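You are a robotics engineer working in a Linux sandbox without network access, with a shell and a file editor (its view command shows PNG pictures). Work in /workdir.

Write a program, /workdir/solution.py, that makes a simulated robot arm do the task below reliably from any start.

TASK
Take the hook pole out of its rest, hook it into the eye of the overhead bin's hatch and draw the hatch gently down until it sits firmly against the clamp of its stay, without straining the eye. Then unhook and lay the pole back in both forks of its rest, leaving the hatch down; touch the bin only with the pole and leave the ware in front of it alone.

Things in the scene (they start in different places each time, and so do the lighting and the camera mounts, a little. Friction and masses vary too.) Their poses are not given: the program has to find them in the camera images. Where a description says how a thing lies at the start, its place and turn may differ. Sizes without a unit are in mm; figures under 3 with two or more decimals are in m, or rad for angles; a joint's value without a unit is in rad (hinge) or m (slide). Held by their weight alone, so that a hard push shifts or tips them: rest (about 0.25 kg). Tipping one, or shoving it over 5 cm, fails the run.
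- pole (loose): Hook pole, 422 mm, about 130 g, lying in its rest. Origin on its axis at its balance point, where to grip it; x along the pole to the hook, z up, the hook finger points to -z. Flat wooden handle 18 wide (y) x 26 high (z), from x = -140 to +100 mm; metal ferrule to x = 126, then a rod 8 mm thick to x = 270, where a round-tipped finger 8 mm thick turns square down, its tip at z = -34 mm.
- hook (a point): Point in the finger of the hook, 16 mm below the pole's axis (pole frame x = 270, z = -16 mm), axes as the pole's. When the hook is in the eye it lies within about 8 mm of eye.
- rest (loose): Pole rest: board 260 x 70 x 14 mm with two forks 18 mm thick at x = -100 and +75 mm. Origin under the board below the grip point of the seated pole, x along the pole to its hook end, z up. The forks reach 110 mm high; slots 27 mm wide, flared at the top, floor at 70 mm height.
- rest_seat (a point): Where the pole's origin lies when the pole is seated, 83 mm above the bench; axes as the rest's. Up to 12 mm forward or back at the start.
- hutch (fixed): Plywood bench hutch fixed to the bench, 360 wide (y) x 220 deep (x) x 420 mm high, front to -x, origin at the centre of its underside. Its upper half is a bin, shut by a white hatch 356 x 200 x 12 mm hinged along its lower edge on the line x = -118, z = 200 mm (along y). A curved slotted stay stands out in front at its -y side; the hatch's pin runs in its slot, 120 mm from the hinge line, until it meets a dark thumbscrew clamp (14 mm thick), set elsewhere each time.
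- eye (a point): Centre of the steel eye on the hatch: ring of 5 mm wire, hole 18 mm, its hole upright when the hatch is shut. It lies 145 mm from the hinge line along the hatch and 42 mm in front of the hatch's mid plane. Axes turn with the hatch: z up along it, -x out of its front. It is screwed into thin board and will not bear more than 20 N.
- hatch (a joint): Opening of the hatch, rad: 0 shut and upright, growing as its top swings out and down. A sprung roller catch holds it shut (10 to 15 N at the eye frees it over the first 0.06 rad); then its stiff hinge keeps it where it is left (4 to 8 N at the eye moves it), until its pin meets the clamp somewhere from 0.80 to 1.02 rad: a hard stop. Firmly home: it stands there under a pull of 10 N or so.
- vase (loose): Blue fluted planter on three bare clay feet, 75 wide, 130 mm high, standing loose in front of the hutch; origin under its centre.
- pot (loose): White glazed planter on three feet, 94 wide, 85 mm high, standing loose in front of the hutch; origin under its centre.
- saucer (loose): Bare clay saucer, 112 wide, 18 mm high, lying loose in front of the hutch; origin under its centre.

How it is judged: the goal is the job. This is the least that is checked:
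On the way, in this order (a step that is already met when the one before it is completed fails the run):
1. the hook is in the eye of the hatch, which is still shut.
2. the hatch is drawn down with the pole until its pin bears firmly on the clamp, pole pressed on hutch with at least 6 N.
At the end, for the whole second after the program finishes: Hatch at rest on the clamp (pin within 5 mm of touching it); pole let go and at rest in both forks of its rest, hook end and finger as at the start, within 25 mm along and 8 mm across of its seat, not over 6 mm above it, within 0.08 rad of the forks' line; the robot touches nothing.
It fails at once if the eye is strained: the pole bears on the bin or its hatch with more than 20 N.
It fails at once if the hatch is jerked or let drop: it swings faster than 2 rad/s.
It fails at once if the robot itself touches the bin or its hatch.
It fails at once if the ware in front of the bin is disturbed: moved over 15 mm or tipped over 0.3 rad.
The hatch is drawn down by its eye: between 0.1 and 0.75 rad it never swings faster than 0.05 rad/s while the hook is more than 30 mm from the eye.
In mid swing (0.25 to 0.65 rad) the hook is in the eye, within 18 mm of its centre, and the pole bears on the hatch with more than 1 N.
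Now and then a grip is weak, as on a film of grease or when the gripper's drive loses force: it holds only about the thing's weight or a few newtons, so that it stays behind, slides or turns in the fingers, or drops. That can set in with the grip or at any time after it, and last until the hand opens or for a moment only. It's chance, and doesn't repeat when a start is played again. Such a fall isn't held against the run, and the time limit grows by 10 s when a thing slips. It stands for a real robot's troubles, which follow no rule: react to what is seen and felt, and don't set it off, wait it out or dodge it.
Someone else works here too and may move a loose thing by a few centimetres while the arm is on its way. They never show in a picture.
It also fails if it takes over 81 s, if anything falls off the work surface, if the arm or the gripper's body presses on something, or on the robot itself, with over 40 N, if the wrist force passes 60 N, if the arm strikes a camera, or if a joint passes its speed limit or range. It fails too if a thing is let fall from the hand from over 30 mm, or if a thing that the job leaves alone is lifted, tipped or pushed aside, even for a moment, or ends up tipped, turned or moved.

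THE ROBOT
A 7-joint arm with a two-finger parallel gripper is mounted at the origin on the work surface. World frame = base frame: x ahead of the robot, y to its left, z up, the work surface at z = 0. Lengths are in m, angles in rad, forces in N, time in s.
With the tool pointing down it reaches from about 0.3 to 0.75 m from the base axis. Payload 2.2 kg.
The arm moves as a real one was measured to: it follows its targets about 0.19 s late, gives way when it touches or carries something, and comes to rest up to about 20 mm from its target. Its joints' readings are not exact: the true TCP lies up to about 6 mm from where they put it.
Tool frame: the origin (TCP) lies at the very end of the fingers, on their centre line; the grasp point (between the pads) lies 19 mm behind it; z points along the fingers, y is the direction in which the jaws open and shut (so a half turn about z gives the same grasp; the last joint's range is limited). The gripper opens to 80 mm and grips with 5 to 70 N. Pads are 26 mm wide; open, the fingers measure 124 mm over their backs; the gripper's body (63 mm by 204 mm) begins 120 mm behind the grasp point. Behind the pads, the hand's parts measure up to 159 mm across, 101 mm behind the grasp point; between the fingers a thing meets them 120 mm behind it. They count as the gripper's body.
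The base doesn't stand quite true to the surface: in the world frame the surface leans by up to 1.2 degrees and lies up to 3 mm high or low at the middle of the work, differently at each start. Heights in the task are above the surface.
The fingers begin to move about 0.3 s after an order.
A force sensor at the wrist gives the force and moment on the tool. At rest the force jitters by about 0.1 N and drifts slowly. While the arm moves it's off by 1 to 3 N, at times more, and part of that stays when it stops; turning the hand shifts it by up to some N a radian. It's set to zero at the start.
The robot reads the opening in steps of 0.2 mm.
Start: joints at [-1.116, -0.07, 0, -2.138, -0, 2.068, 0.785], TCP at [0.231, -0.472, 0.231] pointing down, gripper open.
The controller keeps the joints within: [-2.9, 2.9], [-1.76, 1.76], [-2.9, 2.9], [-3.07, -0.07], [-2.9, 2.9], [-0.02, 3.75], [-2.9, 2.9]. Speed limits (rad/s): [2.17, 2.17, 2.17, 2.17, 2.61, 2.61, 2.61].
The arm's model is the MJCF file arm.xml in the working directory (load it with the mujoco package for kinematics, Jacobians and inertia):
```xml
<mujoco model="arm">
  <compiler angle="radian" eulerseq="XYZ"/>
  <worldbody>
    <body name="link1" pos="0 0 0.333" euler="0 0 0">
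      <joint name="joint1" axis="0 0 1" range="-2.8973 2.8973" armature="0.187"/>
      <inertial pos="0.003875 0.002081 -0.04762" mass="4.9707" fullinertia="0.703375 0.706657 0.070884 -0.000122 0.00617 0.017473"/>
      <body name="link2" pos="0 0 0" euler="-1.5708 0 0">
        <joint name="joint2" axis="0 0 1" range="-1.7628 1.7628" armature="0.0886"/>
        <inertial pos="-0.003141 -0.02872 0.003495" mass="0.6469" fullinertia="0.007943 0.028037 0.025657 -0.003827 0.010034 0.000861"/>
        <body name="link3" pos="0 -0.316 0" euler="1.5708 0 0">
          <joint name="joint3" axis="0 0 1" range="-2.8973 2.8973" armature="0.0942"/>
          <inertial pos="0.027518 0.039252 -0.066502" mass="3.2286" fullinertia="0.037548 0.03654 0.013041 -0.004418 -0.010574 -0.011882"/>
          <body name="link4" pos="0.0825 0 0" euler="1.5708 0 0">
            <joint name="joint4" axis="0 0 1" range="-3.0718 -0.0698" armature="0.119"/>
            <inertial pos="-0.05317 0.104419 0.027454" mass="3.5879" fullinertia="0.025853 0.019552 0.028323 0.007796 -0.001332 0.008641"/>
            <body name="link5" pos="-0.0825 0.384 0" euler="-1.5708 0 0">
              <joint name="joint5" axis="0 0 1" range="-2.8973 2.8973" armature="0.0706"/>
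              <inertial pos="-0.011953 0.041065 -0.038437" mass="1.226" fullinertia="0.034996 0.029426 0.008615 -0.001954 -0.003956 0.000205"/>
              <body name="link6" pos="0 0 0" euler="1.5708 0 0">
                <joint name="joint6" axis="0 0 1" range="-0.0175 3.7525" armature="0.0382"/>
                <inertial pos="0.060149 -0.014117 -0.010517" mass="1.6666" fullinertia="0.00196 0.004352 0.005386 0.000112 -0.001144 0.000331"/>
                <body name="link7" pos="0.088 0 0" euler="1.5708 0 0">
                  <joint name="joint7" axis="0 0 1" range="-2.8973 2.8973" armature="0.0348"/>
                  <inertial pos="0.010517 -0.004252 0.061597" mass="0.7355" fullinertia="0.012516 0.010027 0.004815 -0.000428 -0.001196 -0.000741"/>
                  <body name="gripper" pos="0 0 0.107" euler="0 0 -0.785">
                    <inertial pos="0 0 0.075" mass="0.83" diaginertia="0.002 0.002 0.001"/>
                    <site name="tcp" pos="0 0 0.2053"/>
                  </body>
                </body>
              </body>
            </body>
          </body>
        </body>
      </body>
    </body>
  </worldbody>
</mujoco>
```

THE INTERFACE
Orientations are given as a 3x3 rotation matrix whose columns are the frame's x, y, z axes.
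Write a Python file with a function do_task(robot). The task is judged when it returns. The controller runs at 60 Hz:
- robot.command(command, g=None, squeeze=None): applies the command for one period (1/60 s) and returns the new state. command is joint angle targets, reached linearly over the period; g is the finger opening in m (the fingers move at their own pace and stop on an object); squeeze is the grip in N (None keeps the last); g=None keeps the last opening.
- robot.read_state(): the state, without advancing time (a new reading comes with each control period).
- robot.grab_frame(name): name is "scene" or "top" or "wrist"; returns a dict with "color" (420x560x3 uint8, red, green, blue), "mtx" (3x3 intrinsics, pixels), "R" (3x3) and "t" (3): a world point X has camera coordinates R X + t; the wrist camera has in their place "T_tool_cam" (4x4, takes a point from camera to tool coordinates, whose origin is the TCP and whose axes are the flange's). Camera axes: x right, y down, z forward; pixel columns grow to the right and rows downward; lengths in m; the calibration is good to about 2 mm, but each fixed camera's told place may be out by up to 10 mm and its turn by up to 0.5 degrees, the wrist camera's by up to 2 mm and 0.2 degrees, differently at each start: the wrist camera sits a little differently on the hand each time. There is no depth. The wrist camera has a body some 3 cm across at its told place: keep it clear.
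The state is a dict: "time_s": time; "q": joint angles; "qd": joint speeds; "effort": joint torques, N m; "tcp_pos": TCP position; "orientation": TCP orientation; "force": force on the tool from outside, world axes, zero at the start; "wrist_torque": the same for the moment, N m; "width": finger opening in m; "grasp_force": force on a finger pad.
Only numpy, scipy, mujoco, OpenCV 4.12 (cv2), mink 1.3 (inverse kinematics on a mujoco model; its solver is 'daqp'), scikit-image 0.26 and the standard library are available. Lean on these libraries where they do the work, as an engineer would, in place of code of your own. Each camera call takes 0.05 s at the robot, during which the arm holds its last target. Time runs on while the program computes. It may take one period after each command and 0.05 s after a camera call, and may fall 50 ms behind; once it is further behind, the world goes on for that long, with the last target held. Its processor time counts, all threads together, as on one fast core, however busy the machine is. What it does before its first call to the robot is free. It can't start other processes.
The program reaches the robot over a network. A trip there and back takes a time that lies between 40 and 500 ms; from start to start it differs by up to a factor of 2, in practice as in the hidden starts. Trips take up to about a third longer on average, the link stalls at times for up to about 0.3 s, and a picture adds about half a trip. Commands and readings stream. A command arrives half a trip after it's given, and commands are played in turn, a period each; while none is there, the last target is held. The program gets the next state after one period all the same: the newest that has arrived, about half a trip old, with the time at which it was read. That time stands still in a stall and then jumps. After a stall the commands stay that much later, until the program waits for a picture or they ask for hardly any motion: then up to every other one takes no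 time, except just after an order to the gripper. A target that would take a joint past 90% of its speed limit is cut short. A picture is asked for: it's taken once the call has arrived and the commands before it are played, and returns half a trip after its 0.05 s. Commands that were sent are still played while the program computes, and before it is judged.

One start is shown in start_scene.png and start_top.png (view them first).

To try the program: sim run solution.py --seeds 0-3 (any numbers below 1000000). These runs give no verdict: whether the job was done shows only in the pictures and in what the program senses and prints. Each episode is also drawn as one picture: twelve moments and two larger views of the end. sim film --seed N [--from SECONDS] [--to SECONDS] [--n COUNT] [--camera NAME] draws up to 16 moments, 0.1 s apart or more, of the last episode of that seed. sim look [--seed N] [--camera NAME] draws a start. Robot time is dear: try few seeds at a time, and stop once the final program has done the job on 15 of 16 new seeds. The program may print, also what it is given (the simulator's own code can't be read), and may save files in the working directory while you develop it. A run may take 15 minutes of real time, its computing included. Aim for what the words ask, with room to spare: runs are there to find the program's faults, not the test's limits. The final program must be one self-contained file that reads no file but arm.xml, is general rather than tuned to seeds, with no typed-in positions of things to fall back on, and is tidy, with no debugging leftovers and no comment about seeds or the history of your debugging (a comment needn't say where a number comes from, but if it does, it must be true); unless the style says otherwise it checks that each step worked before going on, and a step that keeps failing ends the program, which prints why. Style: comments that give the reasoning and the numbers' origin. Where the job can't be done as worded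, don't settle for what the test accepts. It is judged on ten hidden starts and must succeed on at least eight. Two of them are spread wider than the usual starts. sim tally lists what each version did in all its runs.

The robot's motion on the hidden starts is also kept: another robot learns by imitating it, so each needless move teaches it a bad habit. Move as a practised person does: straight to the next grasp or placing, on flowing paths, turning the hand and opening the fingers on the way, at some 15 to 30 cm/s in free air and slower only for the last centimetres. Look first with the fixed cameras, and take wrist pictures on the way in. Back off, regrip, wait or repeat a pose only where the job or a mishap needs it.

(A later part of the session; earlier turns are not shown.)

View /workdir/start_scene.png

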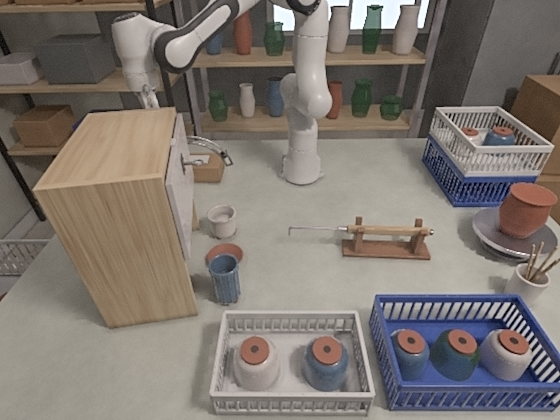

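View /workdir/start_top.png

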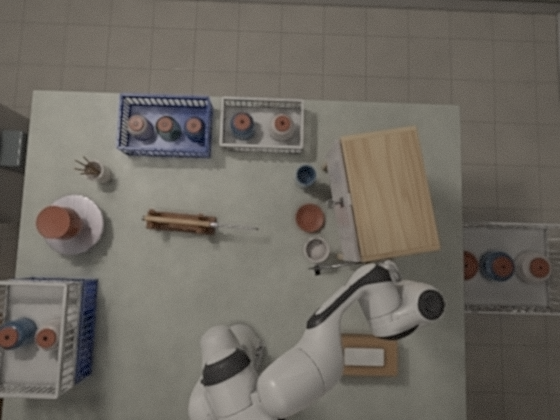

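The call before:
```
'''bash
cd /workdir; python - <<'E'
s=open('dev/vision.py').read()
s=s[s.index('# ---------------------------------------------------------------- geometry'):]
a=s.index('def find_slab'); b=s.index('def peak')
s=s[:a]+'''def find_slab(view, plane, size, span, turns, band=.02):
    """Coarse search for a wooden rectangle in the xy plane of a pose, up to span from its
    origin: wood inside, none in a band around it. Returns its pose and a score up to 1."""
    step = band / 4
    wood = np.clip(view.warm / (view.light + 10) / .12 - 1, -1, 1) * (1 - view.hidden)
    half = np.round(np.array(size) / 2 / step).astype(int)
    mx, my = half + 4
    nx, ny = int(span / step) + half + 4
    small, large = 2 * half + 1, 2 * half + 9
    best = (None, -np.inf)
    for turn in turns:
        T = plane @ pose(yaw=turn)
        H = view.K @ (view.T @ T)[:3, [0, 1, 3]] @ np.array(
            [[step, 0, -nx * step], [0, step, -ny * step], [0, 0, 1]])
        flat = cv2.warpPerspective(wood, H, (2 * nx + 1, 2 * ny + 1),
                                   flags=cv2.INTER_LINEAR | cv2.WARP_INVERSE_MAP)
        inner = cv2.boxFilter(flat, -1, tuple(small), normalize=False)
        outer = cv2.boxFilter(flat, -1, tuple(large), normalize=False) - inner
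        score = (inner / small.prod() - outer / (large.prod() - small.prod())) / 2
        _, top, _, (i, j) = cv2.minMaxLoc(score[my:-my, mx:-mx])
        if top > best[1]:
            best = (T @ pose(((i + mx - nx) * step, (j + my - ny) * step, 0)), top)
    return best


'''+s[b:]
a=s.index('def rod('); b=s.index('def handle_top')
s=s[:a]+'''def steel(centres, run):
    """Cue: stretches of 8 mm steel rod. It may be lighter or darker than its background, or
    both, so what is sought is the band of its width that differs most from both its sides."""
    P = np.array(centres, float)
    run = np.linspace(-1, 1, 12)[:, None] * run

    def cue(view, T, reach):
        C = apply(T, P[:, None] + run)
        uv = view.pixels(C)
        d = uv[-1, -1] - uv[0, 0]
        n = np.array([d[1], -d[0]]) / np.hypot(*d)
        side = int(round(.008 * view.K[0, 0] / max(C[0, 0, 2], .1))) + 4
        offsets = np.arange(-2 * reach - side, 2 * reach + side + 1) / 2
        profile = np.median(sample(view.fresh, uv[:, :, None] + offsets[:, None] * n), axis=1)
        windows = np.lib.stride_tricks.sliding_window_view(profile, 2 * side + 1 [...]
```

```text
0 {} OK  t 26.6 catch 12.7 hinge 7.7 stop 0.96 end 0.96 peak 15.1 firm 15.1 w 0.62 touch 0 knock 0.0 eye 1.2 mid 6.7 pole [ 1.  0. -0. -0. -0. -0.] rest moved 0 tip 0.00
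  0.2 s  way [-0.09  0.02  0.28] gap 0.013
  4.4 s  rest [1.   0.5  1.   0.43] moved [-4.9  5.2  0.9] -0.001 pole [ 1.8 -1.2 83. ]
  5.7 s  rest [1.  0.  0.  0.5] moved [ 0.2  0.1 -0.3] 0.001 pole [ 1.8  0.5 83. ]
  5.7 s  grasp off [-1.  -2.1  0.3  6.6 -0.5 -0.2]
  6.5 s  pull turn 0.00 pitch 0.5 gap 0.137
  9.6 s  pole [1.   1.   1.   0.72 1.   1.   0.  ] x [ 0.5 -0.2 -2.3 -4.1 -1.9 -0.1  0.9  0.1] grip [ 1.4  0.  -0.5  0.  -1.9  0. ]
 10.1 s  aimed [-0.9 -0.1  1.2]
 11.4 s  in [-0.   0.5  0.1] F [-0.1 -0.  -0.2]
 11.4 s    ang -0.030 plan -0.030 pull 0.0 F [-0.  -0.1 -0.2] allowed 17.0 miss [-0.   0.5 -0.1] gf 70
 11.6 s    ang -0.030 plan 0.009 pull 0.0 F [ 0.1 -0.  -0.1] allowed 17.0 miss [-0.   0.5 -0.1] gf 70
 11.8 s    ang -0.010 plan 0.054 pull 0.5 F [ 2.2 -0.2 -0.5] allowed 17.0 miss [-0.   0.5  0.5] gf 70
 12.0 s    ang -0.010 plan 0.086 pull 1.9 F [ 4.3  0.3 -0.8] allowed 17.0 miss [-0.  -0.4  1.8] gf 70
 12.2 s    ang -0.011 plan 0.099 pull 4.5 F [ 7.1  0.2 -1.3] allowed 17.0 miss [-0.1 -0.5  2.7] gf 70
 12.4 s    ang -0.011 plan 0.099 pull 7.5 F [10.6  0.3 -0.6] allowed 17.0 miss [-0.1 -0.5  3.1] gf 70
 12.6 s    ang -0.009 plan 0.081 pull 10.7 F [12.6  0.1 -0.9] allowed 17.0 miss [-0.1 -0.5  3.2] gf 70
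 12.8 s    ang 0.001 plan 0.063 pull 13.5 F [12.3 -0.4 -0.4] allowed 17.0 miss [-0.1  0.1  3.3] gf 70
 13.0 s    ang 0.025 plan 0.063 pull 15.1 F [12.4 -0.2  0.4] allowed 17.0 miss [-0.  -0.1  2.5] gf 70
 13.2 s    ang 0.094 plan 0.088 pull 15.6 F [ 7.7 -1.1  1.5] allowed 17.0 miss [0.  0.8 0.6] gf 70
 13.4 s    ang 0.191 plan 0.169 pull 13.6 F [ 7.6 -0.   0.7] allowed 13.0 miss [-0.   0.2 -0.5] gf 70
 13.6 s    ang 0.274 plan 0.249 pull 11.0 F [ 8.1 -0.2  0.1] allowed 13.2 miss [-0.1  0.  -1.4] gf 70
 13.8 s    ang 0.315 plan 0.320 pull 8.7 F [ 8.3 -0.4 -0.1] allowed 13.1 miss [-0.1 -0.  -1.7] gf 70
 14.0 s    ang 0.339 plan 0.367 pull 7.8 F [ 8.2  0.1 -0.5] allowed 13.2 miss [-0.  -0.1 -1.6] gf 70
 14.2 s    ang 0.358 plan 0.396 pull 7.9 F [ 8.3 -0.1 -0.6] allowed 13.3 miss [-0.  -0.1 -1.5] gf 70
 14.4 s    ang 0.377 plan 0.417 pull 8.4 F [ 8.4 -0.  -0.4] allowed 13.3 miss [ 0.  -0.1 -1.3] gf 70
 14.6 s    ang 0.403 plan 0.437 pull 9.0 F [ 8.7 -0.1 -0.5] allowed 13.4 miss [ 0.  -0.1 -1.1] gf 70
 14.8 s    ang 0.434 plan 0.461 pull 9.4 F [ 8.6 -0.1 -0.3] allowed 13.5 miss [-0. -0. -1.] gf 70
 15.0 s    ang 0.464 plan 0.490 pull 9.5 F [ 8.8 -0.  -0.5] allowed 13.6 miss [-0.   0.  -0.9] gf 70
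 15.2 s    ang 0.496 plan 0.520 pull 9.5 F [ 9.  -0.1 -0.5] allowed 13.7 miss [-0.   0.  -0.8] gf 70
 15.4 s    ang 0.525 plan 0.550 pull 9.5 F [ 9.3 -0.1 -0.4] allowed 13.8 miss [-0.   0.  -0.8] gf 70
 15.6 s    ang 0.553 plan 0.579 pull 9.5 F [ 9.3 -0.2 -0.5] allowed 13.9 miss [-0.   0.  -0.8] gf 70
 15.8 s    ang 0.580 plan 0.607 pull 9.6 F [ 9.2 -0.1 -0.4] allowed 14.0 miss [-0.   0.  -0.8] gf 70
 16.0 s    ang 0.606 plan 0.634 pull 9.7 F [ 9.4  0.  -0.5] allowed 14.2 miss [-0.   0.1 -0.8] gf 70
 16.2 s    ang 0.634 plan 0.662 pull 9.9 F [ 9.5 -0.4 -0.2] allowed 14.3 miss [-0.   0.1 -0.8] gf 70
 16.4 s    ang 0.661 plan 0.690 pull 10.0 F [ 9.7 -0.3 -0.4] allowed 14.5 miss [-0.   0.1 -0.8] gf 70
 16.6 s    ang 0.689 plan 0.716 pull 10.2 F [10.  -0.1 -0.6] allowed 14.6 miss [-0.   0.1 -0.8] gf 70
 16.8 s    ang 0.717 plan 0.742 pull 10.3 F [10.4 -0.2 -0.4] allowed 14.7 miss [-0.   0.1 -0.8] gf 70
 17.0 s    ang 0.742 plan 0.768 pull 10.4 F [10.1 -0.1 -0.5] allowed 14.9 miss [-0.   0.1 -0.7] gf 70
 17.2 s    ang 0.768 plan 0.795 pull 10.6 F [10.4 -0.1 -0.5] allowed 15.0 miss [-0.   0.1 -0.8] gf 70
 17.4 s    ang 0.794 plan 0.821 pull 10.7 F [10.6  0.  -0.5] allowed 15.1 miss [-0.   0.1 -0.8] gf 70
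 17.6 s    ang 0.819 plan 0.847 pull 10.9 F [10.6 -0.3 -0.5] allowed 15.3 miss [-0.   0.1 -0.8] gf 70
 17.8 s    ang 0.844 plan 0.872 pull 11.1 F [11.  -0.  -0.6] allowed 15.4 miss [-0.   0.1 -0.8] gf 70
 18.0 s    ang 0.870 plan 0.897 pull 11.3 F [11.1 -0.1 -0.4] allowed 15.5 miss [-0.   0.2 -0.9] gf 70
 18.2 s    ang 0.894 plan 0.920 pull 11.5 F [11.5 -0.3 -0.4] allowed 15.5 miss [-0.   0.2 -0.9] gf 70
 18.4 s    ang 0.917 plan 0.942 pull 11.7 F [11.7 -0.3 -0.4] allowed 15.5 miss [-0.   0.2 -0.9] gf 70
 18.6 s    ang 0.939 plan 0.962 pull 11.9 F [11.9 -0.2 -0.3] allowed 15.5 miss [-0.   0.2 -1. ] gf 70
 18.8 s    ang 0.951 plan 0.980 pull 12.1 F [12.9 -0.  -0.1] allowed 15.5 miss [ 0.   0.2 -1.2] gf 70
 19.0 s    ang 0.952 plan 0.985 pull 12.7 F [13.5 -0.2  0.1] allowed 15.5 miss [ 0.   0.2 -1.8] gf 70
 19.2 s    ang 0.952 plan 0.981 pull 13.7 F [14.  -0.1 -0.2] allowed 15.5 miss [ 0.   0.2 -2.3] gf 70
 19.2 s  end of pull: down True angle 0.952 force 14.0 hinge 8.3
 19.9 s  pole [1.   0.5  1.   0.54 0.   1.   1.  ] x [-0.7  0.6 11.7 -0.4  0.1  0.  -0.1 -0. ] grip [0.7 0.  0.1 0.  9.8 0. ]
 22.7 s  rest [1.] moved [-0.1 -0.1  0.1] -0.001 pole [ 1.8  0.  83. ]
 23.9 s  laid [-0.   0.7 -0.3 -2.1 -0.5  1. ] F [-0.8 -1.2  4.3]
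 25.6 s  rest [0.98 0.5  1.   0.43] moved [-0.1  0.1 -0. ] 0.001 pole [ 0.   1.1 83. ]


real	0m4.690s
user	0m4.356s
sys	0m0.192s
```

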